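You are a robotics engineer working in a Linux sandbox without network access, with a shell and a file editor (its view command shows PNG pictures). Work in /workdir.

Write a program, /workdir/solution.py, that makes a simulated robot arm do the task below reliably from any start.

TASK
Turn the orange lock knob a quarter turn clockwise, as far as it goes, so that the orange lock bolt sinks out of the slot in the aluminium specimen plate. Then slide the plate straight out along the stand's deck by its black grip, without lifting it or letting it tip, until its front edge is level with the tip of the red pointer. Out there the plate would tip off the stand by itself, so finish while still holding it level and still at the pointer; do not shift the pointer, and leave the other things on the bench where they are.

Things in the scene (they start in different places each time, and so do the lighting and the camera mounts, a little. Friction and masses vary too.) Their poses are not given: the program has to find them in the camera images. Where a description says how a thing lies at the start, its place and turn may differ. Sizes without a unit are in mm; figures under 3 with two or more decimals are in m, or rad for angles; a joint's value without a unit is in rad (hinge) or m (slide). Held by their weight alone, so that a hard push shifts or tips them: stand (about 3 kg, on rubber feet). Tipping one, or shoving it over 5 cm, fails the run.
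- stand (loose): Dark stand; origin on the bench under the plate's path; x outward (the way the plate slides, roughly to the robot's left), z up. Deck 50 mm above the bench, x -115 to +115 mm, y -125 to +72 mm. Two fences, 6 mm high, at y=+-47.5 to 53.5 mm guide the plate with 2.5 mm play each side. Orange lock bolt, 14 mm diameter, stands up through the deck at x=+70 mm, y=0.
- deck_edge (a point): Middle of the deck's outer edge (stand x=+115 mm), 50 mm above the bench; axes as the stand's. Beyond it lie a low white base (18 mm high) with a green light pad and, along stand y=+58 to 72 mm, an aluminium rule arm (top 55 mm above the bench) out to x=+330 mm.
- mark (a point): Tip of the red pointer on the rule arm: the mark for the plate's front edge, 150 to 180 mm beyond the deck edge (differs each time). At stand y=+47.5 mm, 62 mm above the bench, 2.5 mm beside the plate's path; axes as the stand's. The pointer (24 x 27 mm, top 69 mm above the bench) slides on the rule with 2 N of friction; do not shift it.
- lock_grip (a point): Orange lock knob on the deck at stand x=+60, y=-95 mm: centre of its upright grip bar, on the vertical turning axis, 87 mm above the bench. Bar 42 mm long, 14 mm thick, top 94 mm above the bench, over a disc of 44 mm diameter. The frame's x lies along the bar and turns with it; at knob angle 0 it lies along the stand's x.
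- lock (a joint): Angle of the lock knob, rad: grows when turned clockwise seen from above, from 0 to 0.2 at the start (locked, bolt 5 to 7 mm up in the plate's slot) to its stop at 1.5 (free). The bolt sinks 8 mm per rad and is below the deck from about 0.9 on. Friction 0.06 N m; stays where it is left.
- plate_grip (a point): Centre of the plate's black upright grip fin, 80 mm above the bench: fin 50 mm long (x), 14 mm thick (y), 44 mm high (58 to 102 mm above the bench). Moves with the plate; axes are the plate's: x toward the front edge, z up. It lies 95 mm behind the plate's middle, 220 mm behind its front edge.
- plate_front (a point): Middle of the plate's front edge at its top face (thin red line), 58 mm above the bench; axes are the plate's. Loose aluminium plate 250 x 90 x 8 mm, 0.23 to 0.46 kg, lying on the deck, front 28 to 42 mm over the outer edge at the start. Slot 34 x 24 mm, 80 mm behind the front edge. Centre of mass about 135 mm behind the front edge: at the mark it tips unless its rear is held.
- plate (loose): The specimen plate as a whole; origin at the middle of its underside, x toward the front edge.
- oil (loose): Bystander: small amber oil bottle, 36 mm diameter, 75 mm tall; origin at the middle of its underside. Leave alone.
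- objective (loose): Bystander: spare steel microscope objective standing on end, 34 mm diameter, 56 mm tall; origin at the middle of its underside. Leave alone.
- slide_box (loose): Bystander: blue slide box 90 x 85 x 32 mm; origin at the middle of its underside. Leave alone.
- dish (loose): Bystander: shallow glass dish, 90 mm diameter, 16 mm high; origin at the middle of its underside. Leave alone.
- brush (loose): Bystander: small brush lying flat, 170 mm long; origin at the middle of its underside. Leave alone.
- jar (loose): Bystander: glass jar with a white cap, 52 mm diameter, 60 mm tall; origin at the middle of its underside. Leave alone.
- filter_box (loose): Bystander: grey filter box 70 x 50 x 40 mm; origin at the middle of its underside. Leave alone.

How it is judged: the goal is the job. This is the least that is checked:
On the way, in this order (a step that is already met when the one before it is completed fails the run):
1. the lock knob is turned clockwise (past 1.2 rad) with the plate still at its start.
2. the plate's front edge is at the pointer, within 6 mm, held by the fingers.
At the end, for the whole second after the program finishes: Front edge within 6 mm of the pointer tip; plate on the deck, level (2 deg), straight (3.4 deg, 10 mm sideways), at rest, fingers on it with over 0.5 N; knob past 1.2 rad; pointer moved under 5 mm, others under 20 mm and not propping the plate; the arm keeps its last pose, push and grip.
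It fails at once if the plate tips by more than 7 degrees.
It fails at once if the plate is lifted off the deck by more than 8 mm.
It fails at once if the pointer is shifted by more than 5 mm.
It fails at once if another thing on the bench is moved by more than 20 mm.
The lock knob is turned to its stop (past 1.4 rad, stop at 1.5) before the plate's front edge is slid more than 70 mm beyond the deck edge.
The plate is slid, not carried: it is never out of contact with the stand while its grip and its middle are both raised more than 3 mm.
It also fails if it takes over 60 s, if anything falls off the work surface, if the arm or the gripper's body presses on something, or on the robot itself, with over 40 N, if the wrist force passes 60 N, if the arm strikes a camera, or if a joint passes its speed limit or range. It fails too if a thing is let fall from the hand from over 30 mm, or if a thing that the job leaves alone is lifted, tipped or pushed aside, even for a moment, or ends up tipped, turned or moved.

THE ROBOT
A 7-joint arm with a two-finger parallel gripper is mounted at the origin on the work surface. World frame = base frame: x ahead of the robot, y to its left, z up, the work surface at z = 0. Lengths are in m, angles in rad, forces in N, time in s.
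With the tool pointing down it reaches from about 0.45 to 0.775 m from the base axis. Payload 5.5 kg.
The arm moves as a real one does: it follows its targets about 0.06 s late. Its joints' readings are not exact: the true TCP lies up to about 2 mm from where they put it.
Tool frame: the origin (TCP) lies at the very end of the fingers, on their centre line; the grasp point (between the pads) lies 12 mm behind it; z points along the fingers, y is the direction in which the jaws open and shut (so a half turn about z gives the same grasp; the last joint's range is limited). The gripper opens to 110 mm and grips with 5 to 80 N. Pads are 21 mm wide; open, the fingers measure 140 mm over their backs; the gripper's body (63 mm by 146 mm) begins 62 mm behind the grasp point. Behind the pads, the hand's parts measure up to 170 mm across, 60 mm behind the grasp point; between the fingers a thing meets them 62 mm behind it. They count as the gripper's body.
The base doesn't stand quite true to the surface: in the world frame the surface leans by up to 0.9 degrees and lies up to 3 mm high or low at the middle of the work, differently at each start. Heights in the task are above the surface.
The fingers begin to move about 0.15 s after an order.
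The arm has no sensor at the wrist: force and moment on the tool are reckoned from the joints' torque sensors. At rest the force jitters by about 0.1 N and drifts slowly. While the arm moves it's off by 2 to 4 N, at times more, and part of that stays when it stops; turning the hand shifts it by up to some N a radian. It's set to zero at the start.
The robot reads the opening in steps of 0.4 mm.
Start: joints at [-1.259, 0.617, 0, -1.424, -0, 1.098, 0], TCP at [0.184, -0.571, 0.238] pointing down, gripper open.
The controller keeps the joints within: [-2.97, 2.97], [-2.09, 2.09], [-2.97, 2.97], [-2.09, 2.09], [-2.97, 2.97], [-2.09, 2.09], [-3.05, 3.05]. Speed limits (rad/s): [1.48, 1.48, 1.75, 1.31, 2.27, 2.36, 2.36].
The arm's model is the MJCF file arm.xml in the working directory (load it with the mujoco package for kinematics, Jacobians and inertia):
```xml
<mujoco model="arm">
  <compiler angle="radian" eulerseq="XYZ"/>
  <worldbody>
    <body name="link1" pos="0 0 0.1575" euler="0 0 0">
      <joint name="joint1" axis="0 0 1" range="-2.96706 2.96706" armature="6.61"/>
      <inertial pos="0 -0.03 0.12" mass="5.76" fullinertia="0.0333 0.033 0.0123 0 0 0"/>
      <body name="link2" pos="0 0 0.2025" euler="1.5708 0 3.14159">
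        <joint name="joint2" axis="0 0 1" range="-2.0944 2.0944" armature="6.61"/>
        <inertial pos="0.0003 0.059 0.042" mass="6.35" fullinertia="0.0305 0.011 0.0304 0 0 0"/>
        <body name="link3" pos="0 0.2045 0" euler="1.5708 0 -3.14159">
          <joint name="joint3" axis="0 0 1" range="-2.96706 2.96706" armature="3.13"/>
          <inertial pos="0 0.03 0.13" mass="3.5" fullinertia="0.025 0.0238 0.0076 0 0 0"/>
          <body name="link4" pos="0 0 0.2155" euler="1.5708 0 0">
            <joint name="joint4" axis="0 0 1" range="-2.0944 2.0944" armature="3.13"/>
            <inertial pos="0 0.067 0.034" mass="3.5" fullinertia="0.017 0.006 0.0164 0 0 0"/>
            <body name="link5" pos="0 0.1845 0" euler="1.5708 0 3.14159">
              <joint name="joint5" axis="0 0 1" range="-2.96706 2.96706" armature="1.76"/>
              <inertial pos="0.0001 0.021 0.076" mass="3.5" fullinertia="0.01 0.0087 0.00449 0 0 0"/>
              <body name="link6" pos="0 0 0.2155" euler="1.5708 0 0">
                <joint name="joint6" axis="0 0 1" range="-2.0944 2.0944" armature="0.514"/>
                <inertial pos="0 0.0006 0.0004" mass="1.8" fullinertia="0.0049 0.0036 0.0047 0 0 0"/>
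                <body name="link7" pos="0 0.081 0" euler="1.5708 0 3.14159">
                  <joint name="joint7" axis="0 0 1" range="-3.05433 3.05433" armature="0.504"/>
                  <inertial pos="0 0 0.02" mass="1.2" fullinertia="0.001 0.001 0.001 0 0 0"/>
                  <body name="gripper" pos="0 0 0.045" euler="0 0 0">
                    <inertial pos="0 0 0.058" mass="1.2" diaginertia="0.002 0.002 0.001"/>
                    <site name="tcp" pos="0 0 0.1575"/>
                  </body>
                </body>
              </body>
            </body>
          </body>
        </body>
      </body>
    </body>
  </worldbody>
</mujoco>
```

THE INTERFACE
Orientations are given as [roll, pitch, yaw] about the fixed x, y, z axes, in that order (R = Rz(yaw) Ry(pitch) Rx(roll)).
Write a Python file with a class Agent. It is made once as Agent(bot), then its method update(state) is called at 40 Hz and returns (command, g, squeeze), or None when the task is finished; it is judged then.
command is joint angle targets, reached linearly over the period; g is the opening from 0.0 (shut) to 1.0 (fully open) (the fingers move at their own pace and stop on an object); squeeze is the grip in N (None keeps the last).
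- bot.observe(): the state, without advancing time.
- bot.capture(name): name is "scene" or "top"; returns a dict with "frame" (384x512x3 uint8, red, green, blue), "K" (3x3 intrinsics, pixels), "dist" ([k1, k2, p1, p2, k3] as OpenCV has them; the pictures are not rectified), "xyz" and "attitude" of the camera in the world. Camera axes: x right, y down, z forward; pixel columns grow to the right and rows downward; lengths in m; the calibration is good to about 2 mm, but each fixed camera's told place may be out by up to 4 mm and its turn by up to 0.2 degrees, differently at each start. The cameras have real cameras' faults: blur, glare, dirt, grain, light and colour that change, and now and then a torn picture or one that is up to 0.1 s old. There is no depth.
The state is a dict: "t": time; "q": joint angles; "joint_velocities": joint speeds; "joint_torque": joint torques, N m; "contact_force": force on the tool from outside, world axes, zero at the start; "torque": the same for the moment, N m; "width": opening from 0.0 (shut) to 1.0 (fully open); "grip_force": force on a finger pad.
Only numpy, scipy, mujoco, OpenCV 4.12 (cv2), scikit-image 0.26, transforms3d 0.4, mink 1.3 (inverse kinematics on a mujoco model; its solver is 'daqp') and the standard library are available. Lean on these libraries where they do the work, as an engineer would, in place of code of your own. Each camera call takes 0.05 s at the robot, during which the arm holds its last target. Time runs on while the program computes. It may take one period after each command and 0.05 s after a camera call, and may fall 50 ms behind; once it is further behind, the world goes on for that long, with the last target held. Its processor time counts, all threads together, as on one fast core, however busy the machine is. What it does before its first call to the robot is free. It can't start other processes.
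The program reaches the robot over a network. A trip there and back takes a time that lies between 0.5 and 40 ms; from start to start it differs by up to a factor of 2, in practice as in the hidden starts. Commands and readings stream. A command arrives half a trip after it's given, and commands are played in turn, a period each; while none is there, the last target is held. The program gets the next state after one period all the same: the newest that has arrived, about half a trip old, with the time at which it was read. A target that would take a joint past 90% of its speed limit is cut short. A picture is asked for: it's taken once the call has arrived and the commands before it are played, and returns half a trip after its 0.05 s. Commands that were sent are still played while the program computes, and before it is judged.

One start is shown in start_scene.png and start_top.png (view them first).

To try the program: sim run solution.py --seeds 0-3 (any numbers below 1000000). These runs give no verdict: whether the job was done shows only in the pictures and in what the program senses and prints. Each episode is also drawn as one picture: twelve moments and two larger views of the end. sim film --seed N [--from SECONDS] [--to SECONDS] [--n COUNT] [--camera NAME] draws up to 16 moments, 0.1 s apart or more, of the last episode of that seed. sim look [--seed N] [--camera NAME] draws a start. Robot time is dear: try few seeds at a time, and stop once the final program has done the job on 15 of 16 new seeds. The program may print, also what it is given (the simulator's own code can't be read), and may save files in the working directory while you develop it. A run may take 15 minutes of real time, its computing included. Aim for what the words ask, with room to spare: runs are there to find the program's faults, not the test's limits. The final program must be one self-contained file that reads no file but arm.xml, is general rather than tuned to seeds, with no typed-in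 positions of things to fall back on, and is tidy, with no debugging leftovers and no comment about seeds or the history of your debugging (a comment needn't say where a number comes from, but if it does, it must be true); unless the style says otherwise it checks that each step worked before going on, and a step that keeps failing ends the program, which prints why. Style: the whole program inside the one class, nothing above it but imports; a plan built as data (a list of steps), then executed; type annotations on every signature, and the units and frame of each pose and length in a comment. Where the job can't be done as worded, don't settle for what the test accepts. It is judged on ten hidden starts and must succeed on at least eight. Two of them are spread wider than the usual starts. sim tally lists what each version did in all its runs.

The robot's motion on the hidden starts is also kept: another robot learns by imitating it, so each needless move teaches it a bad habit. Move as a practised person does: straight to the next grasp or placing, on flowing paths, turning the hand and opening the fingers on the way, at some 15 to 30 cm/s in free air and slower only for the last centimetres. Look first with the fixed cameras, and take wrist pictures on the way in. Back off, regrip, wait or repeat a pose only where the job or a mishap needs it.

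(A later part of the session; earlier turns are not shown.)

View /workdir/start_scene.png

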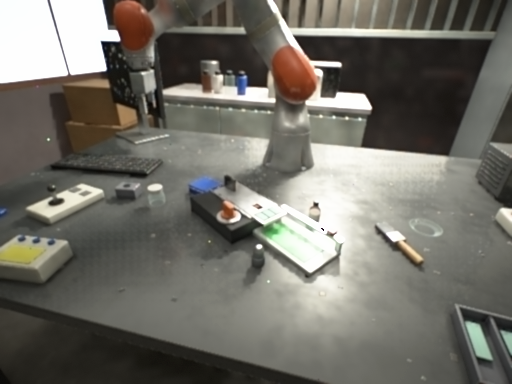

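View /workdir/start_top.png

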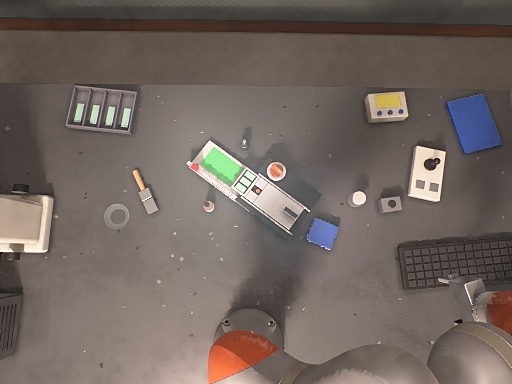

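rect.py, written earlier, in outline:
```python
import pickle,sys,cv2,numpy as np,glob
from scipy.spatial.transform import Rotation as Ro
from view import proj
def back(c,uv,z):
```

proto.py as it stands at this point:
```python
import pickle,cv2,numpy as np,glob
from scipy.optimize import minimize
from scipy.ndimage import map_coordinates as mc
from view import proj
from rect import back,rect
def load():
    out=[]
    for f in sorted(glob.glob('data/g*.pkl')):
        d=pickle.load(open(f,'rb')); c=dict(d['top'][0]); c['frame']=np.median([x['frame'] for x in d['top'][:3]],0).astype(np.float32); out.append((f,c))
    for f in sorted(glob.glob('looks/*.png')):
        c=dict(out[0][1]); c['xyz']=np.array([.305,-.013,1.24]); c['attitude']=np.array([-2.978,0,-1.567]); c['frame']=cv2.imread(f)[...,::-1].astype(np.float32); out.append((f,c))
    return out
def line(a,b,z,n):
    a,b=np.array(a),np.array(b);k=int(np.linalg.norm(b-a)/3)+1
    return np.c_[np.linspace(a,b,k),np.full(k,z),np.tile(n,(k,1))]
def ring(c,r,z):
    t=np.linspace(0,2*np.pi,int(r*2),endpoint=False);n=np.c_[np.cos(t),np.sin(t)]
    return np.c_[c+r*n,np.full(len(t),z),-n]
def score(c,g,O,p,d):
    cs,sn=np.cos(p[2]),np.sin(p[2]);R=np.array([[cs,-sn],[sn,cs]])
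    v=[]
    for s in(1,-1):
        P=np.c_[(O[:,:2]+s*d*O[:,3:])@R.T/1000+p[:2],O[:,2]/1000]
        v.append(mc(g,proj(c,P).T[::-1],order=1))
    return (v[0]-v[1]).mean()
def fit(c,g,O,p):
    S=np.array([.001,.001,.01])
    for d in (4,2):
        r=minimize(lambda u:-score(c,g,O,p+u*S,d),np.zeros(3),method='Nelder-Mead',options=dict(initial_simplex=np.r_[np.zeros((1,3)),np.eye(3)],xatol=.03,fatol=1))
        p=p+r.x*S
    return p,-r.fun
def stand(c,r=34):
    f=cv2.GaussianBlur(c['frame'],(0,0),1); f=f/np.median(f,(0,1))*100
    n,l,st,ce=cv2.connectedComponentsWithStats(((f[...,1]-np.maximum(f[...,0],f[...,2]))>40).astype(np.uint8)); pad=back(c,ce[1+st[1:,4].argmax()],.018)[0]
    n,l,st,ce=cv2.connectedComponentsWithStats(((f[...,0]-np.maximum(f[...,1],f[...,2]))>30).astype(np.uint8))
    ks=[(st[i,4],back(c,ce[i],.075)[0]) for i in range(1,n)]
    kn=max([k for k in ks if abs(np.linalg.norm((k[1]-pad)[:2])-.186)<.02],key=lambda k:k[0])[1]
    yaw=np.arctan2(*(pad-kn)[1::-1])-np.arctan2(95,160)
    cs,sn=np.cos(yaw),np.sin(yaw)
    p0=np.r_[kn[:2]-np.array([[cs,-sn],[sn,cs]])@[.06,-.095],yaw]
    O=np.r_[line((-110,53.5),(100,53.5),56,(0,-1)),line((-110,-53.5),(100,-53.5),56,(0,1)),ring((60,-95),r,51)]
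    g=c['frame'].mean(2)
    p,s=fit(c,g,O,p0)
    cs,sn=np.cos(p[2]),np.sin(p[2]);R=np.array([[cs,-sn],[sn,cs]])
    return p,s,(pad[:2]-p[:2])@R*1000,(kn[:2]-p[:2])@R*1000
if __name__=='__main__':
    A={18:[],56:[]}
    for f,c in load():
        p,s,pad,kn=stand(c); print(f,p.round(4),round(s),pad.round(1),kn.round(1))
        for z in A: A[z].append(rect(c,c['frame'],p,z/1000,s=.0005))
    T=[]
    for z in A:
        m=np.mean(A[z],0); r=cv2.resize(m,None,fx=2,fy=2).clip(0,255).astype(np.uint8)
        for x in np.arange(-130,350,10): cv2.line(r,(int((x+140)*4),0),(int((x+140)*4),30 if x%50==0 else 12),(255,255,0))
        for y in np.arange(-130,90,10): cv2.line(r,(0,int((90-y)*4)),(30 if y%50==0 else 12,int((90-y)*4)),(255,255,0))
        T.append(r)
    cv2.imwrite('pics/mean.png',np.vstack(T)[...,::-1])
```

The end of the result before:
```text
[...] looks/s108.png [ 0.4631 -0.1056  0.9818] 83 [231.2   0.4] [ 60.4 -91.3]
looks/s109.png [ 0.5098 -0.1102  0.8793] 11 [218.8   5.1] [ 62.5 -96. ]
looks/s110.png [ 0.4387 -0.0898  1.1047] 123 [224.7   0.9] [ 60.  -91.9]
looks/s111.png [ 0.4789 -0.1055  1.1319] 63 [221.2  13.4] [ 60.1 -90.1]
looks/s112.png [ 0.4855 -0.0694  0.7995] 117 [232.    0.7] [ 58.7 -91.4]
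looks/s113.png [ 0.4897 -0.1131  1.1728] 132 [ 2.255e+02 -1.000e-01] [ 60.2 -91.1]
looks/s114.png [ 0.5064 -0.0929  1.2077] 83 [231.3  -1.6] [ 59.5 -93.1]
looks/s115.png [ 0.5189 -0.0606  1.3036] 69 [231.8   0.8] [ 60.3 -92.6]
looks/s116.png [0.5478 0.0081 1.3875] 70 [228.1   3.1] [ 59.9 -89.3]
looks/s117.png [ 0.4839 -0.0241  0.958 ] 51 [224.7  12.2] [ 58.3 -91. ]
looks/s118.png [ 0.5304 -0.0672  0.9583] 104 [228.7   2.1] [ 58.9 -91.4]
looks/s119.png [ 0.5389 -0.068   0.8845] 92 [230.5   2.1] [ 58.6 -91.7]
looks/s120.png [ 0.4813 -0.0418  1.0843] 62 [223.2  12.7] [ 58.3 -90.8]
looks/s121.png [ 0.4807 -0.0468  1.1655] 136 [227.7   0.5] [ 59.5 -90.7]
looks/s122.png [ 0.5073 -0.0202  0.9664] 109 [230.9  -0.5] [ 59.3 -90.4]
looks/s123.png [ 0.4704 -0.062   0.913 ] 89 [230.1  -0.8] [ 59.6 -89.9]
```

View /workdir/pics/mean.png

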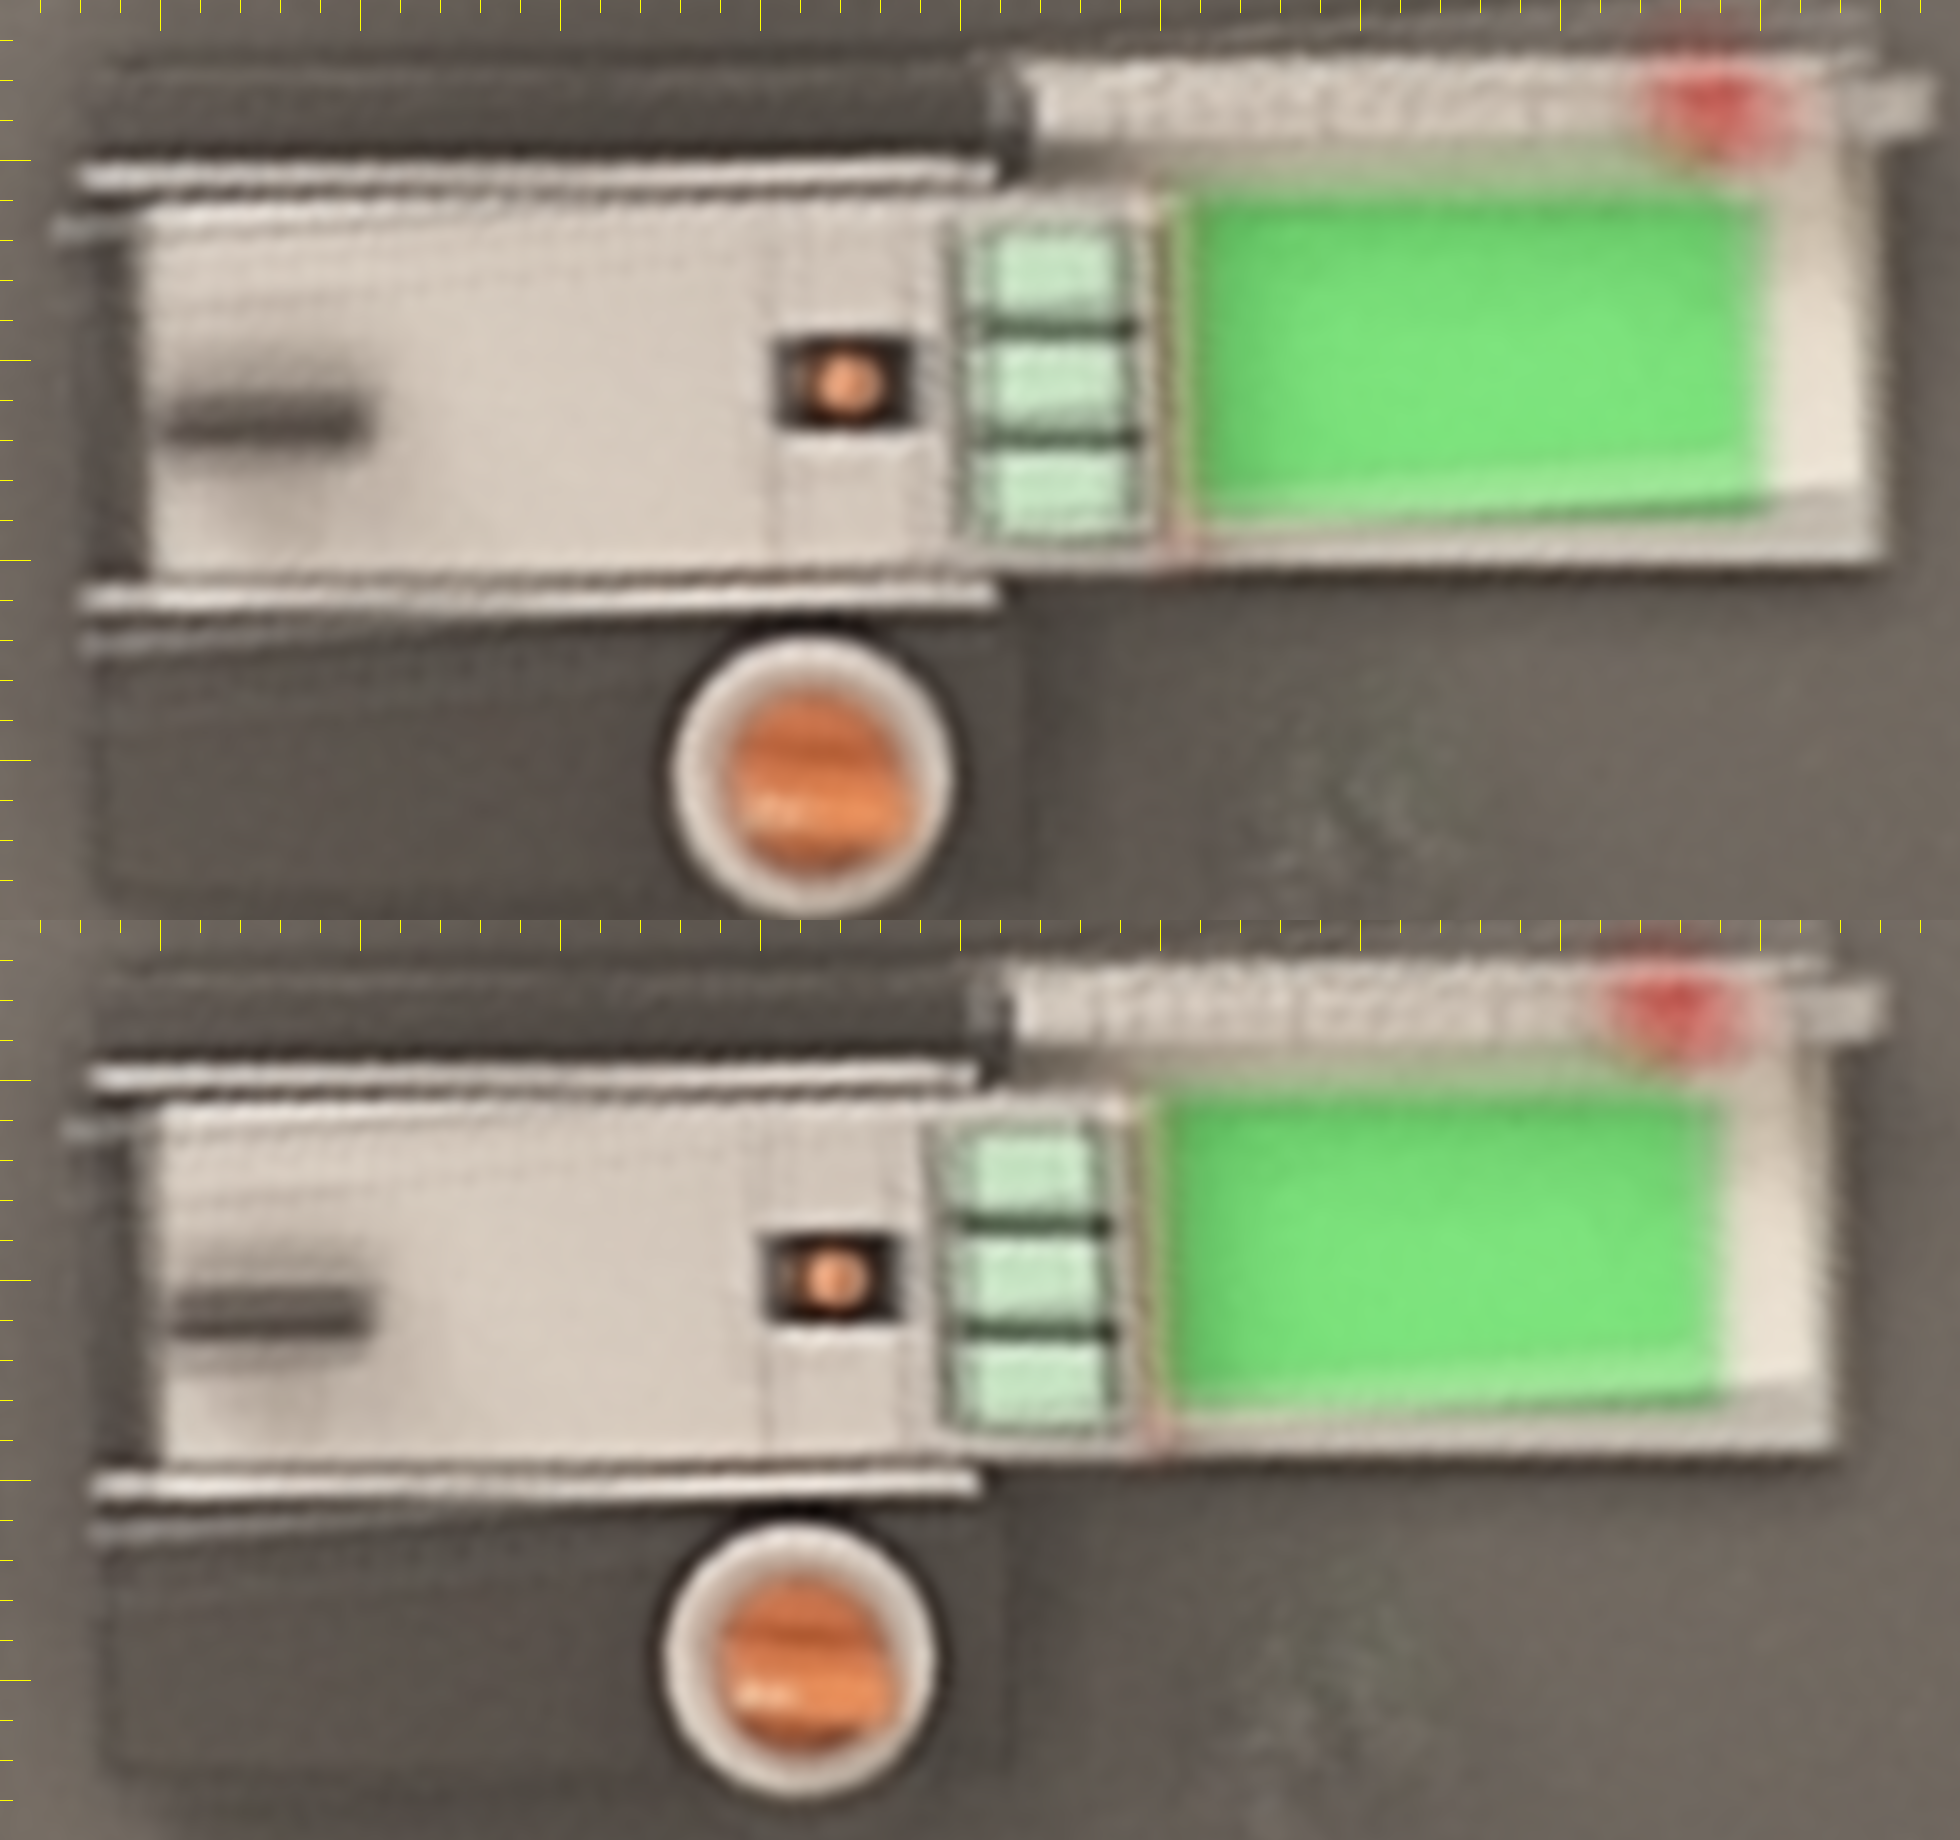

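```bash
cd /workdir; cat > solution.py <<'E'
from typing import Any, Callable, Generator, Optional

import cv2
import mujoco
import numpy as np
from scipy.interpolate import BSpline
from scipy.spatial.transform import Rotation


class Agent:
    """Unlocks the specimen plate and slides it out to the pointer.

    Lengths are in m, angles in rad, forces in N, times in s, unless a comment says otherwise.
    A "pose" is (x, y, yaw) in the world frame. A "hand pose" is (x, y, z, yaw) of the TCP in the
    world frame with the fingers pointing down. The plate frame has its origin in the middle of
    the plate's front edge. Heights of things are above the bench.
    """

    class Failure(Exception):
        """A step did not work."""

    Step = Generator[None, None, None]  # yields once per control period

    # The rig.
    KNOB = np.array([0.060, -0.095])   # knob axis, m, stand frame
    PAD = np.array([0.228, 0.0])       # middle of the green pad's uncovered part, m, stand frame
    FIN = np.array([-0.220, 0.0])      # middle of the grip fin, m, plate frame
    DECK_EDGE = 0.115                  # m, stand x
    GRIP_THICKNESS = 0.014             # m, knob bar and fin alike
    KNOB_START, KNOB_STOP = 0.1, 1.5   # rad, clockwise; the middle of the start range, and the stop

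    # The robot and how it is used.
    PERIOD = 0.025                     # s
    STROKE = 0.110                     # m, full opening
    OPENING = 0.048                    # m, opening with which a grip is approached
    KNOB_Z, FIN_Z = 0.076, 0.072       # m, world z of the TCP on the knob and on the fin
    CLEAR_Z = 0.120                    # m, world z at which the TCP is clear of knob and fin

    #MOTION

    # ------------------------------------------------------------------ vision

    def _picture(self, count: int) -> dict[str, np.ndarray]:
        """Median of top pictures, undistorted, with its 3x4 projection from the world frame (m)."""
        shots = [self.bot.capture("top") for _ in range(count)]
        shot = shots[-1]
        image = np.median([s["frame"] for s in shots], axis=0).astype(np.float32)
        image = cv2.undistort(image, shot["K"], shot["dist"])
        image *= 100.0 / np.maximum(np.median(image[::4, ::4], axis=(0, 1)), 1.0)  # bench to grey 100
        to_camera = Rotation.from_euler("xyz", shot["attitude"]).as_matrix().T
        projection = shot["K"] @ np.c_[to_camera, -to_camera @ shot["xyz"]]
        return {"image": image, "projection": projection}

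    @staticmethod
    def _turn(yaw: float) -> np.ndarray:
        """Rotation matrix in the plane."""
        return np.array([[np.cos(yaw), -np.sin(yaw)], [np.sin(yaw), np.cos(yaw)]])

    def _place(self, pose: np.ndarray, point: np.ndarray) -> np.ndarray:
        """World (x, y), m, of a point given in m in the frame of a pose."""
        return pose[:2] + self._turn(pose[2]) @ point

    @staticmethod
    def _sample(view: dict[str, np.ndarray], channel: np.ndarray, poses: np.ndarray,
                points: np.ndarray) -> np.ndarray:
        """Channel values (pose by point) at points (x, y, height), m, in the frame of each pose."""
        cos, sin = np.cos(poses[:, 2:]), np.sin(poses[:, 2:])
        x = poses[:, :1] + cos * points[:, 0] - sin * points[:, 1]
        y = poses[:, 1:2] + sin * points[:, 0] + cos * points[:, 1]
        u, v, w = (row[0] * x + row[1] * y + (row[2] * points[:, 2] + row[3]) for row in view["projection"])
        return cv2.remap(channel, (u / w).astype(np.float32), (v / w).astype(np.float32), cv2.INTER_LINEAR)

    @staticmethod
    def _blobs(view: dict[str, np.ndarray], mask: np.ndarray, height: float) -> list[np.ndarray]:
        """World (x, y), m, of the blobs of a mask, taken to lie at a height (m); largest first."""
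        _, _, stats, centres = cv2.connectedComponentsWithStats(mask.astype(np.uint8))
        p = view["projection"]
        to_plane = np.linalg.inv(np.c_[p[:, :2], p[:, 2] * height + p[:, 3]])
        areas = stats[1:, cv2.CC_STAT_AREA]
        spots = [to_plane @ np.r_[centres[1 + i], 1.0] for i in np.argsort(-areas) if areas[i] >= 25]
        return [spot[:2] / spot[2] for spot in spots]

    @staticmethod
    def _edges(height: float, *corners: tuple[float, float]) -> np.ndarray:
        """Outline along corners (mm) at a height (mm), brighter on its left.

        Rows are (x, y, height) in m and the unit normal toward the bright side.
        """
        rows = []
        for a, b in zip(np.array(corners[:-1]), np.array(corners[1:])):
            length = np.linalg.norm(b - a)
            count = int(np.ceil(length / 4.0))
            normal = np.array([a[1] - b[1], b[0] - a[0], 0.0]) / length
            rows += [np.r_[np.r_[a + (b - a) * (i + 0.5) / count, height] / 1000.0, normal] for i in range(count)]
        return np.array(rows)

    def _fit(self, view: dict[str, np.ndarray], outline: np.ndarray, guess: np.ndarray,
             reach: tuple[float, float, float]) -> tuple[np.ndarray, float]:
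        """Pose that lays an outline on the picture's edges, and the share of the outline seen there.

        It is sought on ever finer grids, within reach (m, m, rad) of the guess along its own axes.
        """
        grey = view["image"].mean(axis=2)
        grid = np.stack(np.meshgrid(*[np.linspace(-1.0, 1.0, 7)] * 3), axis=-1).reshape(-1, 3)
        pose = guess
        for scale, gap in ((1.0, 0.003), (0.35, 0.002), (0.12, 0.002), (0.04, 0.002)):  # gap in m
            shifts = grid * reach * scale
            poses = pose + np.c_[shifts[:, :2] @ self._turn(pose[2]).T, shifts[:, 2]]
            bright, dark = (self._sample(view, grey, poses, outline[:, :3] + side * gap * outline[:, 3:])
                            for side in (1.0, -1.0))
            contrast = (bright - dark) / (bright + dark + 20.0)
            best = contrast.mean(axis=1).argmax()
            pose = poses[best]
        return pose, float(np.mean(contrast[best] > 0.05))

    def _find_stand(self, view: dict[str, np.ndarray]) -> np.ndarray:
        """Pose of the stand: guessed from the pad and the knob, fitted to the fences and the knob's collar."""
        red, green, blue = cv2.split(cv2.GaussianBlur(view["image"], (0, 0), 1.0))
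        pads = self._blobs(view, green - np.maximum(red, blue) > 35.0, 0.018)
        knobs = self._blobs(view, red - np.maximum(green, blue) > 22.0, 0.068)
        around = np.linspace(0.0, 2.0 * np.pi, 49)
        collar = 1000.0 * self.KNOB + 34.0 * np.c_[np.cos(around), np.sin(around)]  # mm, stand frame
        outline = np.vstack([self._edges(56, (105, 53.5), (-115, 53.5)),
                             self._edges(56, (-115, -53.5), (105, -53.5)),
                             self._edges(51, *collar)])
        span = self.PAD - self.KNOB
        for pad in pads[:3]:
            for knob in knobs:
                if abs(np.linalg.norm(pad - knob) - np.linalg.norm(span)) > 0.020:
                    continue
                yaw = np.arctan2(*(pad - knob)[::-1]) - np.arctan2(span[1], span[0])
                guess = np.r_[knob - self._turn(yaw) @ self.KNOB, yaw]
                pose, seen = self._fit(view, outline, guess, (0.007, 0.007, 0.06))
                self.dbg['stand'] = (seen, (pose[:2]-guess[:2])@self._turn(yaw)*1000, pose[2]-yaw) #DBG
                if seen > 0.75:
                    return pose
        raise self.Failure("the stand is not to be seen")

    def _find_plate(self, view: dict[str, np.ndarray], guess: np.ndarray) -> np.ndarray:
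        """Pose of the plate, fitted to its rear edge, its slot and the dark frame of its specimens."""
        outline = np.vstack([self._edges(58, (-250, 42), (-250, -42)),
                             self._edges(58, (-97, -12), (-97, 12), (-63, 12), (-63, -12), (-97, -12)),
                             ])
        pose, seen = self._fit(view, outline, guess, (0.010, 0.003, 0.015))
        self.dbg['plate'] = seen #DBG
        if seen < 0.7:
            raise self.Failure("the plate is not to be seen")
        return pose

    def _find_mark(self, view: dict[str, np.ndarray], stand: np.ndarray) -> float:
        """Stand x, m, of the pointer's tip: the middle of the red patch on the rule."""
        red, green, blue = cv2.split(view["image"])
        xs, ys = np.arange(0.230, 0.330, 0.0005), np.arange(0.056, 0.071, 0.001)  # m, stand frame
        points = np.array([(x, y, 0.065) for x in xs for y in ys])
        redness = self._sample(view, red - (green + blue) / 2.0, stand[None], points)
        profile = redness.reshape(len(xs), len(ys)).mean(axis=1)
        profile -= np.median(profile)
        weight = np.clip(profile / max(profile.max(), 1.0) - 0.3, 0.0, 0.4)
        width = np.count_nonzero(weight > 0.2) * 0.0005
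        self.dbg['mark'] = (profile.max(), width) #DBG
        if profile.max() < 20.0 or not 0.016 < width < 0.034:
            raise self.Failure("the pointer is not to be seen")
        return float(np.average(xs, weights=weight))
E
cat > vtest.py <<'E'
import pickle,glob,cv2,numpy as np,time
from solution import Agent
from rect import rect
np.set_printoptions(suppress=True,precision=3,linewidth=200)
def load():
    out=[]
    for f in sorted(glob.glob('data/g*.pkl')):
        out.append((f,pickle.load(open(f,'rb'))['top']))
    for f in sorted(glob.glob('looks/*.png')):
        c=dict(out[0][1][0]); c['xyz']=np.array([.305,-.013,1.24]); c['attitude']=np.array([-2.978,0,-1.567]); c['frame']=cv2.imread(f)[...,::-1]; out.append((f,[c]))
    return out
class Bot:
    def __init__(s,l): s.l=l; s.i=0
    def capture(s,n): s.i+=1; return s.l[s.i%len(s.l)]
if __name__=='__main__':
  A=[];B=[]
  for f,l in load():
    a=Agent.__new__(Agent); a.bot=Bot(l); a.dbg={}
    t=time.process_time()
    try:
        v=a._picture(3); st=a._find_stand(v); pl=a._find_plate(v,np.r_[a._place(st,np.array([.15,0])),st[2]]); m=a._find_mark(v,st)
    except Agent.Failure as e: print(f,e,a.dbg); continue
    t=time.process_time()-t
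    print(f,st,'plate',(pl[:2]-st[:2])@a._turn(st[2])*1000,round(pl[2]-st[2],3),'mark',round(m*1000,1),np.hstack([np.hstack([np.ravel(x) for x in (v if isinstance(v,tuple) else (v,))]) for v in a.dbg.values()]),round(t,2))
    im=np.mean([c['frame'] for c in l],0).astype(np.float32)
    A.append(rect(l[0],im,pl,.058,(-.27,.02),(-.06,.06),s=1/6000))
    B.append(rect(l[0],im,np.r_[a._place(st,np.array([m,0])),st[2]],.065,(-.145,.145),(.02,.09),s=1/6000))
  A=np.mean(A,0).clip(0,255).astype(np.uint8);B=np.mean(B,0).clip(0,255).astype(np.uint8)
  for x in range(-260,20,10): cv2.line(A,((x+270)*6,0),((x+270)*6,90 if x%50==0 else 40),(255,255,0))
  for y in range(-50,60,10): cv2.line(A,(1660,(60-y)*6),(1740,(60-y)*6),(255,255,0))
  for x in (-12,0,12): cv2.line(B,((x+145)*6,0),((x+145)*6,60),(255,255,0));cv2.line(B,((x+145)*6,290),((x+145)*6,400),(255,255,0))
  w=min(A.shape[1],B.shape[1])
  cv2.imwrite('pics/mean.png',np.vstack([A[:,:w],B[:,:w]])[...,::-1])
E
python vtest.py
```

View /workdir/pics/mean.png

```text
data/g00.pkl [ 0.527 -0.062  1.139] plate [147.839   0.196] 0.001 mark 264.9 [  1.     -0.093  -1.797   0.001   1.    120.978   0.024] 0.05
data/g01.pkl [ 0.515 -0.11   0.85 ] plate [144.234  -0.766] 0.0 mark 281.9 [  1.     -0.257  -1.237  -0.002   1.    123.799   0.025] 0.04
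data/g02.pkl [ 0.476 -0.2    0.801] plate [150.535   1.19 ] 0.001 mark 289.4 [ 1.    -1.96  -2.426  0.002  0.98  59.003  0.023] 0.04
data/g03.pkl [ 0.473 -0.001  1.368] plate [153.971   0.498] 0.005 mark 273.4 [  1.     -0.539  -2.05    0.004   1.    111.8     0.024] 0.04
looks/s100.png [ 0.482 -0.074  0.847] plate [152.571   1.175] 0.001 mark 292.5 [  1.     -1.154  -2.843   0.013   1.    104.292   0.024] 0.04
looks/s101.png [ 0.472 -0.119  1.132] plate [153.063   2.668] 0.009 mark 275.5 [ 0.917 -1.004 -0.536 -0.001  0.961 81.267  0.022] 0.05
looks/s102.png [ 0.439 -0.051  1.011] plate [156.803  -0.66 ] 0.001 mark 281.9 [  1.     -1.258  -4.783   0.026   1.    111.705   0.025] 0.04
looks/s103.png [ 0.515 -0.015  1.323] plate [143.967   1.741] -0.001 mark 290.3 [ 0.976  0.002 -4.13   0.006  1.    95.356  0.023] 0.04
looks/s104.png [ 0.48  -0.062  0.863] plate [151.161   2.522] 0.017 mark 277.2 [  1.     -1.342  -1.871   0.011   1.    119.895   0.024] 0.04
looks/s105.png [ 0.472 -0.095  1.088] plate [153.063   2.276] 0.012 mark 278.3 [ 1.     0.255 -0.102 -0.011  0.98  89.377  0.024] 0.04
looks/s106.png [ 0.518 -0.118  1.11 ] plate [148.566  -0.24 ] -0.004 mark 291.2 [  1.     -1.161  -3.736   0.011   1.    134.05    0.024] 0.04
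looks/s107.png [ 0.554 -0.162  1.245] plate [149.497   0.909] -0.009 mark 276.8 [  1.     -0.092  -3.056  -0.004   0.961 120.733   0.024] 0.04
looks/s108.png [ 0.463 -0.106  0.978] plate [147.302   2.494] 0.003 mark 274.2 [  1.     -1.098  -2.149   0.005   0.98  100.998   0.024] 0.04
looks/s109.png the stand is not to be seen {'stand': (0.7330097087378641, array([ 2.465, -8.701]), np.float64(-0.035800000000000054))}
looks/s110.png [ 0.439 -0.09   1.105] plate [142.935   1.647] 0.008 mark 272.0 [  1.      0.091  -1.074  -0.006   0.961 104.153   0.025] 0.04
looks/s111.png [ 0.48  -0.114  1.211] plate [155.13    2.327] 0.012 mark 286.2 [  1.     -2.183  -4.123   0.017   0.961 107.634   0.024] 0.04
looks/s112.png [ 0.486 -0.069  0.798] plate [152.708   1.552] 0.018 mark 267.4 [ 1.    -0.79  -2.581  0.015  1.    98.39   0.023] 0.04
looks/s113.png [ 0.49  -0.113  1.175] plate [150.505   0.53 ] 0.009 mark 276.1 [  1.     -1.448  -2.962   0.006   1.    117.168   0.024] 0.04
looks/s114.png [ 0.508 -0.093  1.198] plate [145.37    2.414] 0.002 mark 285.6 [  0.845  -0.628  -1.795   0.005   0.941 124.708   0.022] 0.04
looks/s115.png [ 0.519 -0.06   1.298] plate [148.566   3.019] 0.015 mark 266.3 [ 0.913 -1.54  -1.424  0.     0.98  83.607  0.022] 0.04
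looks/s116.png [0.548 0.009 1.381] plate [141.267   3.351] 0.006 mark 281.5 [ 0.806  0.724 -2.238 -0.011  0.98  54.729  0.022] 0.04
looks/s117.png [ 0.483 -0.031  1.024] plate [151.302   0.256] -0.002 mark 280.4 [  1.     -0.608  -2.206   0.015   1.    126.411   0.025] 0.04
looks/s118.png [ 0.531 -0.067  0.956] plate [150.761   3.36 ] 0.019 mark 278.8 [ 0.995  0.187 -1.61  -0.001  1.    74.381  0.025] 0.04
looks/s119.png [ 0.539 -0.068  0.885] plate [146.274   1.258] 0.003 mark 288.7 [ 0.917 -0.257 -2.329  0.005  1.    82.01   0.023] 0.04
looks/s120.png [ 0.482 -0.05   1.161] plate [154.9     0.766] -0.002 mark 287.8 [  1.     -1.497  -3.32    0.018   1.    129.87    0.024] 0.04
looks/s121.png [ 0.481 -0.047  1.166] plate [148.84   -0.288] -0.008 mark 282.3 [ 1.    -0.559 -3.247  0.01   1.    97.59   0.024] 0.04
looks/s122.png [ 0.507 -0.02   0.967] plate [155.234  -0.579] -0.0 mark 274.5 [  1.     -2.149  -4.568   0.026   1.    125.849   0.026] 0.04
looks/s123.png [ 0.47  -0.062  0.915] plate [156.266  -0.337] -0.008 mark 267.5 [  1.     -2.771  -4.859   0.025   1.    157.023   0.024] 0.04
```

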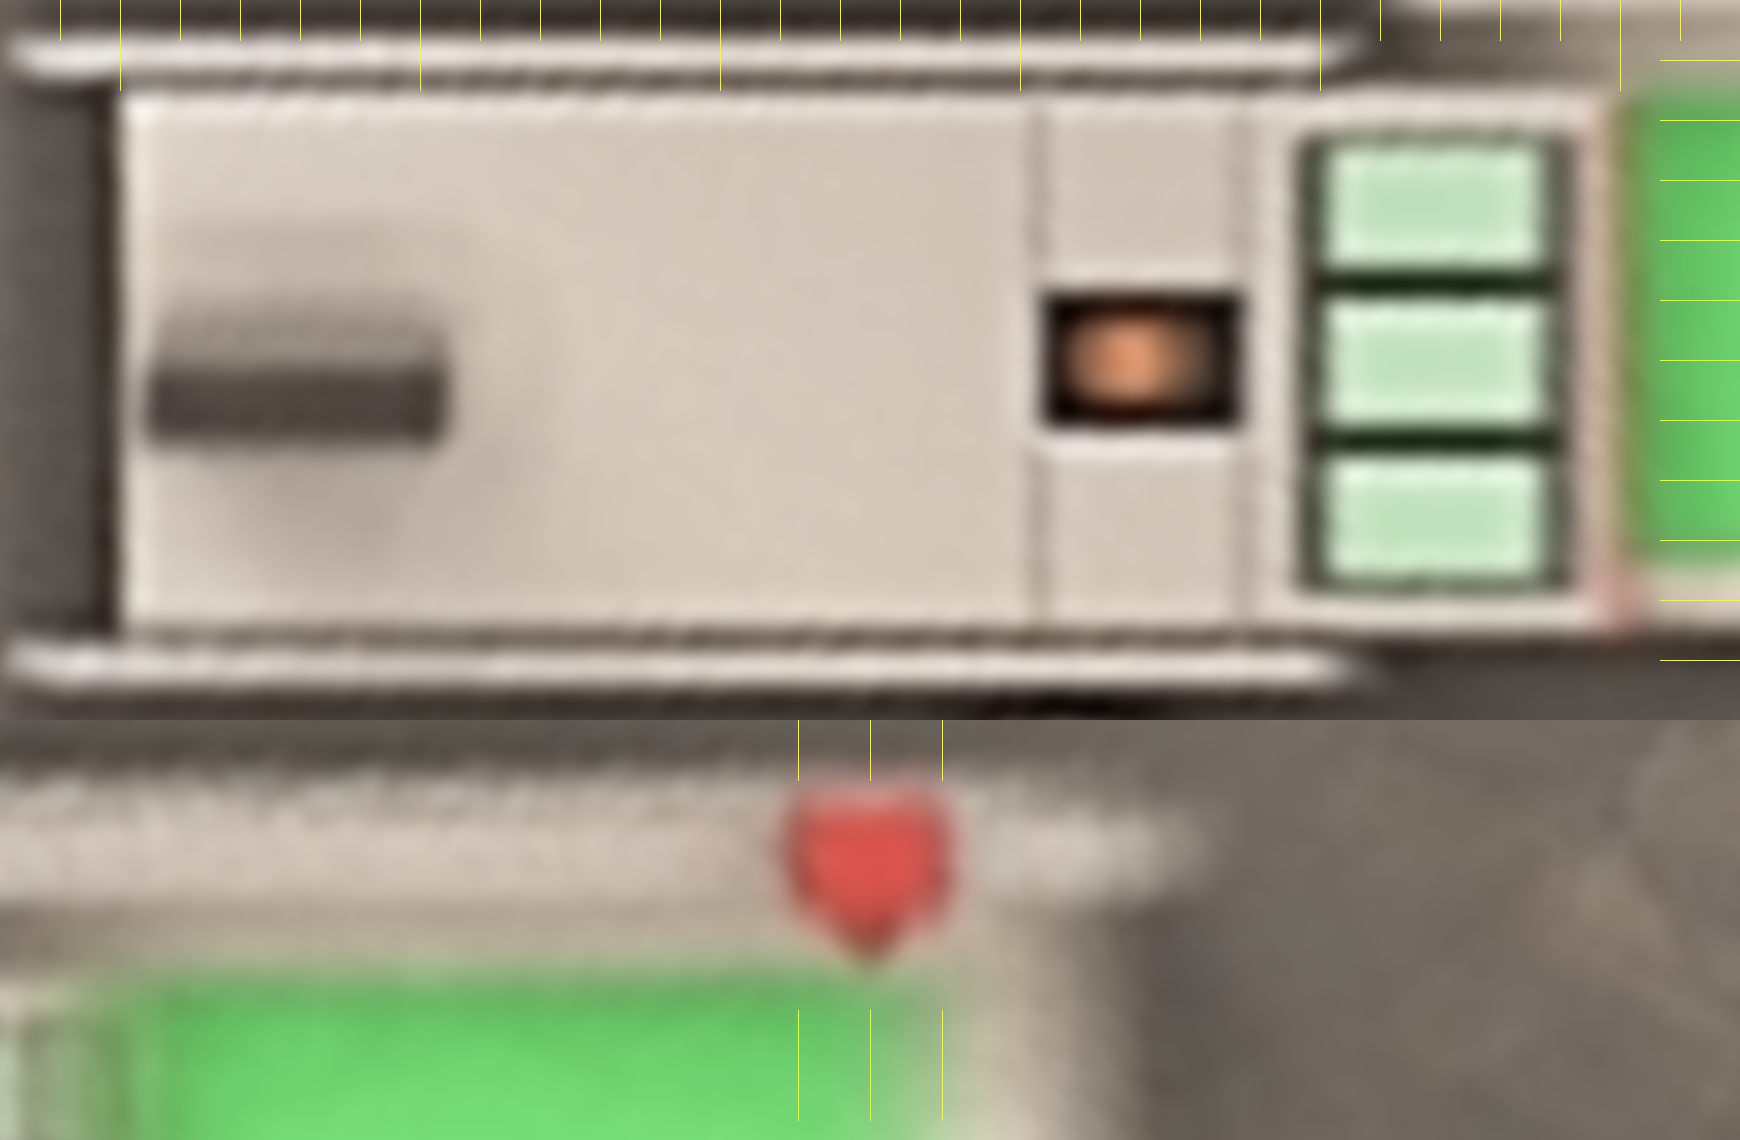

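```bash
cd /workdir; cat > motion.txt <<'E'
def __init__(self, bot: Any) -> None:
        self.bot = bot
        self.dbg = {} #DBG
        model = mujoco.MjModel.from_xml_path("arm.xml")
        self.target = mink.Configuration(model)    # the arm as commanded
        self.actual = mink.Configuration(model)    # the arm as read
        self.tcp_task = mink.FrameTask("tcp", "site", position_cost=1.0, orientation_cost=1.0)
        self.elbow_task = mink.PostureTask(model, cost=[0.0, 0.0, 0.1, 0.0, 0.0, 0.0, 0.0])
        self.elbow_task.set_target(np.zeros(model.nq))
        self.state = bot.observe()
        self.target.update(self.state["q"])
        self.hand = self._hand_now()               # commanded hand pose
        self.opening = self.STROKE                 # commanded opening, m
        self.squeeze = 10.0                        # commanded grip, N
        self.tare = np.zeros(3)                    # force reading of the free hand, N, world frame
        self.run = self._execute()

    def update(self, state: dict[str, Any]) -> Optional[tuple[np.ndarray, float, float]]:
        self.state = state
        try:
            next(self.run)
        except StopIteration:
            return None
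        return self._joints(self.hand), self.opening / self.STROKE, self.squeeze

    def _execute(self) -> Step:
        view = self._picture(3)
        self.stand = self._find_stand(view)
        plate = self._find_plate(view, np.r_[self._place(self.stand, np.array([0.150, 0.0])), self.stand[2]])
        mark = self._find_mark(view, self.stand)
        front = (plate[:2] - self.stand[:2]) @ self._turn(self.stand[2])
        fin = (self._place(plate, self.FIN) - self.stand[:2]) @ self._turn(self.stand[2])
        print(self.stand, front, fin, mark, self.dbg)
        self.phase = 'reach'
        yield from self._reach(self.KNOB, self.KNOB_Z, -self.KNOB_START)
        self.phase = 'grip'
        yield from self._grip(15.0)
        self.phase = 'turn'
        yield from self._turn_knob()
        self.phase = 'release'
        yield from self._release()
        self.phase = 'reach2'
        yield from self._reach(fin, self.FIN_Z, 0.0)
        self.phase = 'grip2'
        yield from self._grip(30.0)
        self.phase = 'slide'
        yield from self._slide(np.array([mark - front[0], -fin[1]]))
        self.phase = 'end'
        for _ in range(10): yield

    def _joints(self, hand: np.ndarray) -> np.ndarray:
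        """Joint angles for a hand pose near the last one."""
        rotation = mink.SO3.from_rpy_radians(np.pi, 0.0, hand[3])
        self.tcp_task.set_target(mink.SE3.from_rotation_and_translation(rotation, hand[:3]))
        for _ in range(2):
            step = mink.solve_ik(self.target, [self.tcp_task, self.elbow_task], 1.0, "daqp", damping=1e-6)
            self.target.integrate_inplace(step, 1.0)
        return self.target.q

    def _hand_now(self) -> np.ndarray:
        """Hand pose by the joints' readings."""
        self.actual.update(self.state["q"])
        tcp = self.actual.get_transform_frame_to_world("tcp", "site")
        return np.r_[tcp.translation(), tcp.rotation().compute_yaw_radians()]

    def _force(self) -> np.ndarray:
        """Force on the hand, N, world frame."""
        return self.state["contact_force"] - self.tare

    def _ramp(self, duration: float) -> np.ndarray:
        """Progress from 0 to 1, one value per period, starting and ending at rest."""
        t = np.linspace(0.0, 1.0, int(np.ceil(duration / self.PERIOD)) + 1)[1:]
        return t ** 3 * (10.0 - 15.0 * t + 6.0 * t ** 2)

    def _reach(self, point, z, angle) -> Step:
        start = self.hand.copy()
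        yaw = self.stand[2] + angle
        goal = np.r_[self._place(self.stand, point), z, yaw]
        wrist = self.target.q[6] + (np.arctan2(goal[1], goal[0]) - self.target.q[0]) - (yaw - start[3])
        goal[3] += np.pi * np.round((wrist + 0.5) / np.pi)
        above = np.r_[goal[:2], self.CLEAR_Z + 0.03, goal[3]]
        low = np.r_[goal[:2], self.CLEAR_Z - 0.01, goal[3]]
        pts = [start] + ([np.r_[start[:2], self.CLEAR_Z - 0.01, start[3]], np.r_[start[:2], self.CLEAR_Z + 0.03, start[3]]] if start[2] < self.CLEAR_Z else [(start + above) / 2]) + [above, low, goal]
        pts = np.array(pts)
        n = len(pts)
        curve = BSpline(np.r_[0, 0, np.linspace(0, 1, n - 1), 1, 1], pts, 2)(np.linspace(0, 1, 400))
        s = np.r_[0, np.cumsum(np.linalg.norm(np.diff(curve, axis=0)[:, :3], axis=1))]
        self.opening = self.OPENING
        for p in self._ramp(max(2.4, s[-1] / 0.17)):
            self.hand = np.array([np.interp(p * s[-1], s, c) for c in curve.T])
            yield
        for _ in range(8): yield

    def _grip(self, force) -> Step:
        self.tare = self.state["contact_force"].copy()
        self.opening, self.squeeze = 0.0, 8.0
        n = self._turn(self.hand[3])[:, 1]
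        for i in range(60):
            if i == 45: self.squeeze = force
            self.hand[:2] += n * np.clip(self._force()[:2] @ n * 0.0006, -.02, .02) * self.PERIOD
            yield

    def _turn_knob(self) -> Step:
        start = self.hand.copy()
        for p in np.r_[self._ramp(2.0), np.ones(12)]:
            self.hand[3] = start[3] - p * 1.45
            self.hand[:2] += np.clip(self._force()[:2] * 0.0006, -.02, .02) * self.PERIOD
            yield
        normals = np.array([self._turn(h[3])[:, 1] for h in (start, self.hand)])
        axis = np.linalg.solve(normals, [normals[0] @ start[:2], normals[1] @ self.hand[:2]])
        shift = axis - self._place(self.stand, self.KNOB)
        print('shift', shift @ self._turn(self.stand[2]) * 1000)
        self.stand[:2] += shift

    def _release(self) -> Step:
        self.opening = self.OPENING
        for _ in range(12): yield

    def _slide(self, way) -> Step:
        start = self.hand.copy()
        way = self._turn(self.stand[2]) @ way
        for p in np.r_[np.zeros(15), self._ramp(2.2), np.ones(10)]:
            self.hand[:2] = start[:2] + p * way
            self.hand[2] += np.clip((self._force()[2] - 6.0) * 0.0003, -.005, .005) * self.PERIOD
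            yield
E
python - <<'E'
s=open('solution.py').read()
s=s.replace('#MOTION',open('motion.txt').read().rstrip()).replace('import mujoco','import mink\nimport mujoco')
s=s.replace("(x, y, 0.065)","(x, y, 0.062)").replace("> 22.0, 0.068)","> 22.0, 0.060)").replace("(0.007, 0.007, 0.06)","(0.009, 0.009, 0.06)")
s=s.replace("""(-97, -12)),
                             ])""","""(-97, -12)),
                             *(self._edges(59, (-48.5, y - 10.5), (-13, y - 10.5), (-13, y + 10.5),
                                           (-48.5, y + 10.5), (-48.5, y - 10.5)) for y in (-26, 0, 26))])""")
open('solution.py','w').write(s)
E
python vtest.py
cat > mkdev.sh <<'E'
sed 's/^class Agent:/class Base:/' solution.py > dev.py
cat >> dev.py <<'P'

import pickle, os, time
class Tap:
    def __init__(s, bot): s.bot=bot; s.shots=[]
    def observe(s): return s.bot.observe()
    def capture(s, n):
        c=s.bot.capture(n); s.shots.append((n,c)); return c
class Agent(Base):
    def __init__(s, bot):
        s.L=[]; super().__init__(Tap(bot))
    def update(s, st):
        t=time.process_time()
        r=super().update(st)
        t=time.process_time()-t
        fr=s.run
        name='end'
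        while fr is not None and fr.gi_frame is not None:
            if fr.gi_code.co_name not in ('_wait',): name=fr.gi_code.co_name
            fr=fr.gi_yieldfrom
        s.L.append(dict(st, hand=s.hand.copy(), now=s._hand_now(), phase=name, op=s.opening, sq=s.squeeze, cpu=t, tare=s.tare.copy()))
        if r is None:
            first=[c for n,c in s.bot.shots[:3]]
            end={n:[s.bot.bot.capture(n) for _ in range(3)] for n in ('top','scene')}
            k=len([f for f in os.listdir('data') if f[0]=='r'])
            pickle.dump(dict(L=s.L, top=first, shots=s.bot.shots, end=end, stand=getattr(s,'stand',None)), open(f'data/r{k:03d}.pkl','wb')); print('log',k,'t',st['t'])
        return r
P
E
sh mkdev.sh; sim run dev.py --seeds 0
cat > plot.py <<'E'
import pickle,sys,numpy as np
np.set_printoptions(suppress=True,precision=2,linewidth=220,sign=' ',floatmode='fixed')
d=pickle.load(open(f'data/r{int(sys.argv[1]):03d}.pkl','rb')); st=d['stand']; c,s=np.cos(st[2]),np.sin(st[2]); R=np.array([[c,-s,0],[s,c,0],[0,0,1]]); o=np.r_[st[:2],0]
t0,t1,k=float(sys.argv[2]),float(sys.argv[3]),int(sys.argv[4])
w=lambda a:(a+np.pi/2+.5)%np.pi-np.pi/2-.5
for l in d['L'][::k]:
    if t0<=l['t']<=t1: print(f"{l['t']:.2f} {l['phase'][:8]:8}",(l['hand'][:3]-o)@R*1000,f"{w(l['hand'][3]-st[2]):.3f}",(l['now'][:3]-o)@R*1000,f"{w(l['now'][3]-st[2]):.3f}",'F',l['contact_force']@R,'T',l['torque']@R,f"w{l['width']*110:.1f} g{l['grip_force']:.1f}")
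print('cpu max',sorted(l['cpu'] for l in d['L'])[-3:])
E
```

```text
data/g00.pkl [ 0.527 -0.063  1.142] plate [147.7  -0.2] -0.003 mark 266.1 [  1.      0.12    1.049  -0.009   0.986 123.792   0.025] 0.06
data/g01.pkl [ 0.515 -0.11   0.847] plate [143.733   0.003] 0.005 mark 282.4 [  1.      0.334   1.586  -0.017   0.986 122.993   0.025] 0.05
data/g02.pkl [ 0.476 -0.2    0.801] plate [150.263   2.354] 0.014 mark 290.2 [ 1.    -1.346  0.475 -0.009  0.872 59.505  0.024] 0.05
data/g03.pkl [ 0.473 -0.001  1.369] plate [153.47   -0.811] -0.01 mark 274.1 [  1.     -0.238   0.242  -0.005   0.972 111.986   0.024] 0.05
looks/s100.png [ 0.482 -0.074  0.848] plate [152.433   1.471] 0.007 mark 293.7 [  1.     -1.29   -0.361   0.003   0.979 104.809   0.024] 0.04
looks/s101.png [ 0.472 -0.119  1.131] plate [153.839   2.58 ] 0.01 mark 275.8 [ 0.917 -0.116  2.191 -0.012  0.972 81.679  0.022] 0.04
looks/s102.png [ 0.438 -0.051  1.011] plate [154.366  -1.09 ] -0.012 mark 282.8 [  1.     -1.268  -2.605   0.018   0.787 111.217   0.025] 0.04
looks/s103.png [ 0.515 -0.015  1.322] plate [144.904   2.751] 0.011 mark 291.2 [ 0.976  0.123 -1.471 -0.005  0.943 96.442  0.023] 0.04
looks/s104.png [ 0.48  -0.062  0.863] plate [151.632   2.101] 0.013 mark 278.2 [  1.     -1.41    0.57    0.001   1.    120.564   0.025] 0.04
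looks/s105.png [ 0.473 -0.095  1.088] plate [153.833   0.954] 0.002 mark 278.9 [ 1.     0.916  2.292 -0.022  0.979 89.538  0.025] 0.04
looks/s106.png [ 0.518 -0.118  1.111] plate [147.169  -0.687] -0.006 mark 292.1 [  1.     -0.601  -0.81    0.      0.979 134.906   0.024] 0.04
looks/s107.png [ 0.554 -0.162  1.245] plate [147.699   2.165] 0.003 mark 277.4 [  1.      0.933   0.221  -0.016   0.858 121.816   0.025] 0.04
looks/s108.png [ 0.463 -0.106  0.979] plate [148.569   2.78 ] 0.009 mark 275.0 [  1.     -0.69    0.36   -0.003   0.936 103.56    0.024] 0.04
looks/s109.png [ 0.521 -0.127  0.972] plate [143.871   1.737] 0.012 mark 284.6 [  1.     -3.238  -9.123   0.013   0.901 101.508   0.025] 0.04
looks/s110.png [ 0.439 -0.09   1.104] plate [142.799   1.467] 0.007 mark 272.5 [  1.      0.623   1.162  -0.016   0.993 104.013   0.025] 0.04
looks/s111.png [ 0.48  -0.114  1.211] plate [152.933   0.963] -0.007 mark 286.8 [  1.     -1.524  -1.552   0.008   0.908 108.214   0.024] 0.05
looks/s112.png [ 0.486 -0.069  0.797] plate [152.567   1.148] 0.011 mark 268.0 [ 1.    -0.568 -0.237  0.004  0.986 98.678  0.023] 0.04
looks/s113.png [ 0.49  -0.113  1.175] plate [149.6    -0.995] -0.014 mark 276.9 [  1.     -0.932  -0.241  -0.004   0.915 116.605   0.025] 0.05
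looks/s114.png [ 0.508 -0.093  1.2  ] plate [147.838   2.668] 0.01 mark 286.6 [  0.85   -0.22    0.931  -0.004   0.957 130.887   0.023] 0.04
looks/s115.png [ 0.519 -0.061  1.3  ] plate [150.272   2.613] 0.012 mark 267.3 [ 0.917 -1.147  1.312 -0.008  0.979 88.946  0.022] 0.04
looks/s116.png [0.548 0.008 1.381] plate [144.37    3.654] 0.002 mark 282.8 [ 0.825  0.699  0.559 -0.022  0.851 56.983  0.022] 0.04
looks/s117.png [ 0.483 -0.031  1.022] plate [151.435   0.616] 0.0 mark 281.0 [  1.     -0.481   0.119   0.003   0.979 125.888   0.025] 0.05
looks/s118.png [ 0.53  -0.067  0.956] plate [150.9     2.975] 0.012 mark 279.9 [ 0.995  0.143  1.168 -0.013  0.986 74.857  0.026] 0.04
looks/s119.png [ 0.539 -0.068  0.884] plate [148.965   2.11 ] 0.014 mark 289.7 [ 0.908 -0.246  0.572 -0.008  0.922 82.679  0.023] 0.04
looks/s120.png [ 0.482 -0.05   1.161] plate [153.866  -0.433] -0.006 mark 288.5 [  1.     -1.172  -0.811   0.009   0.936 129.971   0.024] 0.04
looks/s121.png [ 0.481 -0.047  1.164] plate [147.967  -0.046] -0.001 mark 282.8 [ 1.    -0.12  -0.81  -0.002  0.936 97.539  0.024] 0.04
looks/s122.png [ 0.507 -0.02   0.967] plate [153.333  -1.04 ] -0.005 mark 275.4 [  1.     -2.209  -2.052   0.015   0.929 126.115   0.026] 0.04
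looks/s123.png [ 0.47  -0.062  0.914] plate [154.1   -0.04] -0.001 mark 268.1 [  1.     -2.529  -2.511   0.014   0.908 157.053   0.024] 0.05
seed 0: ran (16.92 s)
  peaks (forces smoothed over 0.04 s; joint_speed as a share of its limit): {'wrist_N': 9.54, 'joint_speed': 0.9}
  printed:
    [ 0.4758649  -0.19959298  0.79964513] [0.1502616  0.00247349] [-0.06971591 -0.0006724 ] 0.29004749301218014 {'stand': (1.0, array([-1.26500456,  0.69507511]), np.float64(-0.010800000000000032)), 'plate': 0.8723404255319149, 'mark': (np.float32(58.89625), np.float64(0.0235))}
    shift [-1.28926495  0.92915567]
    log 0 t 15.2167
seed 0 drawn, picture: /workdir/pics/film_5_0.png
1 run
```

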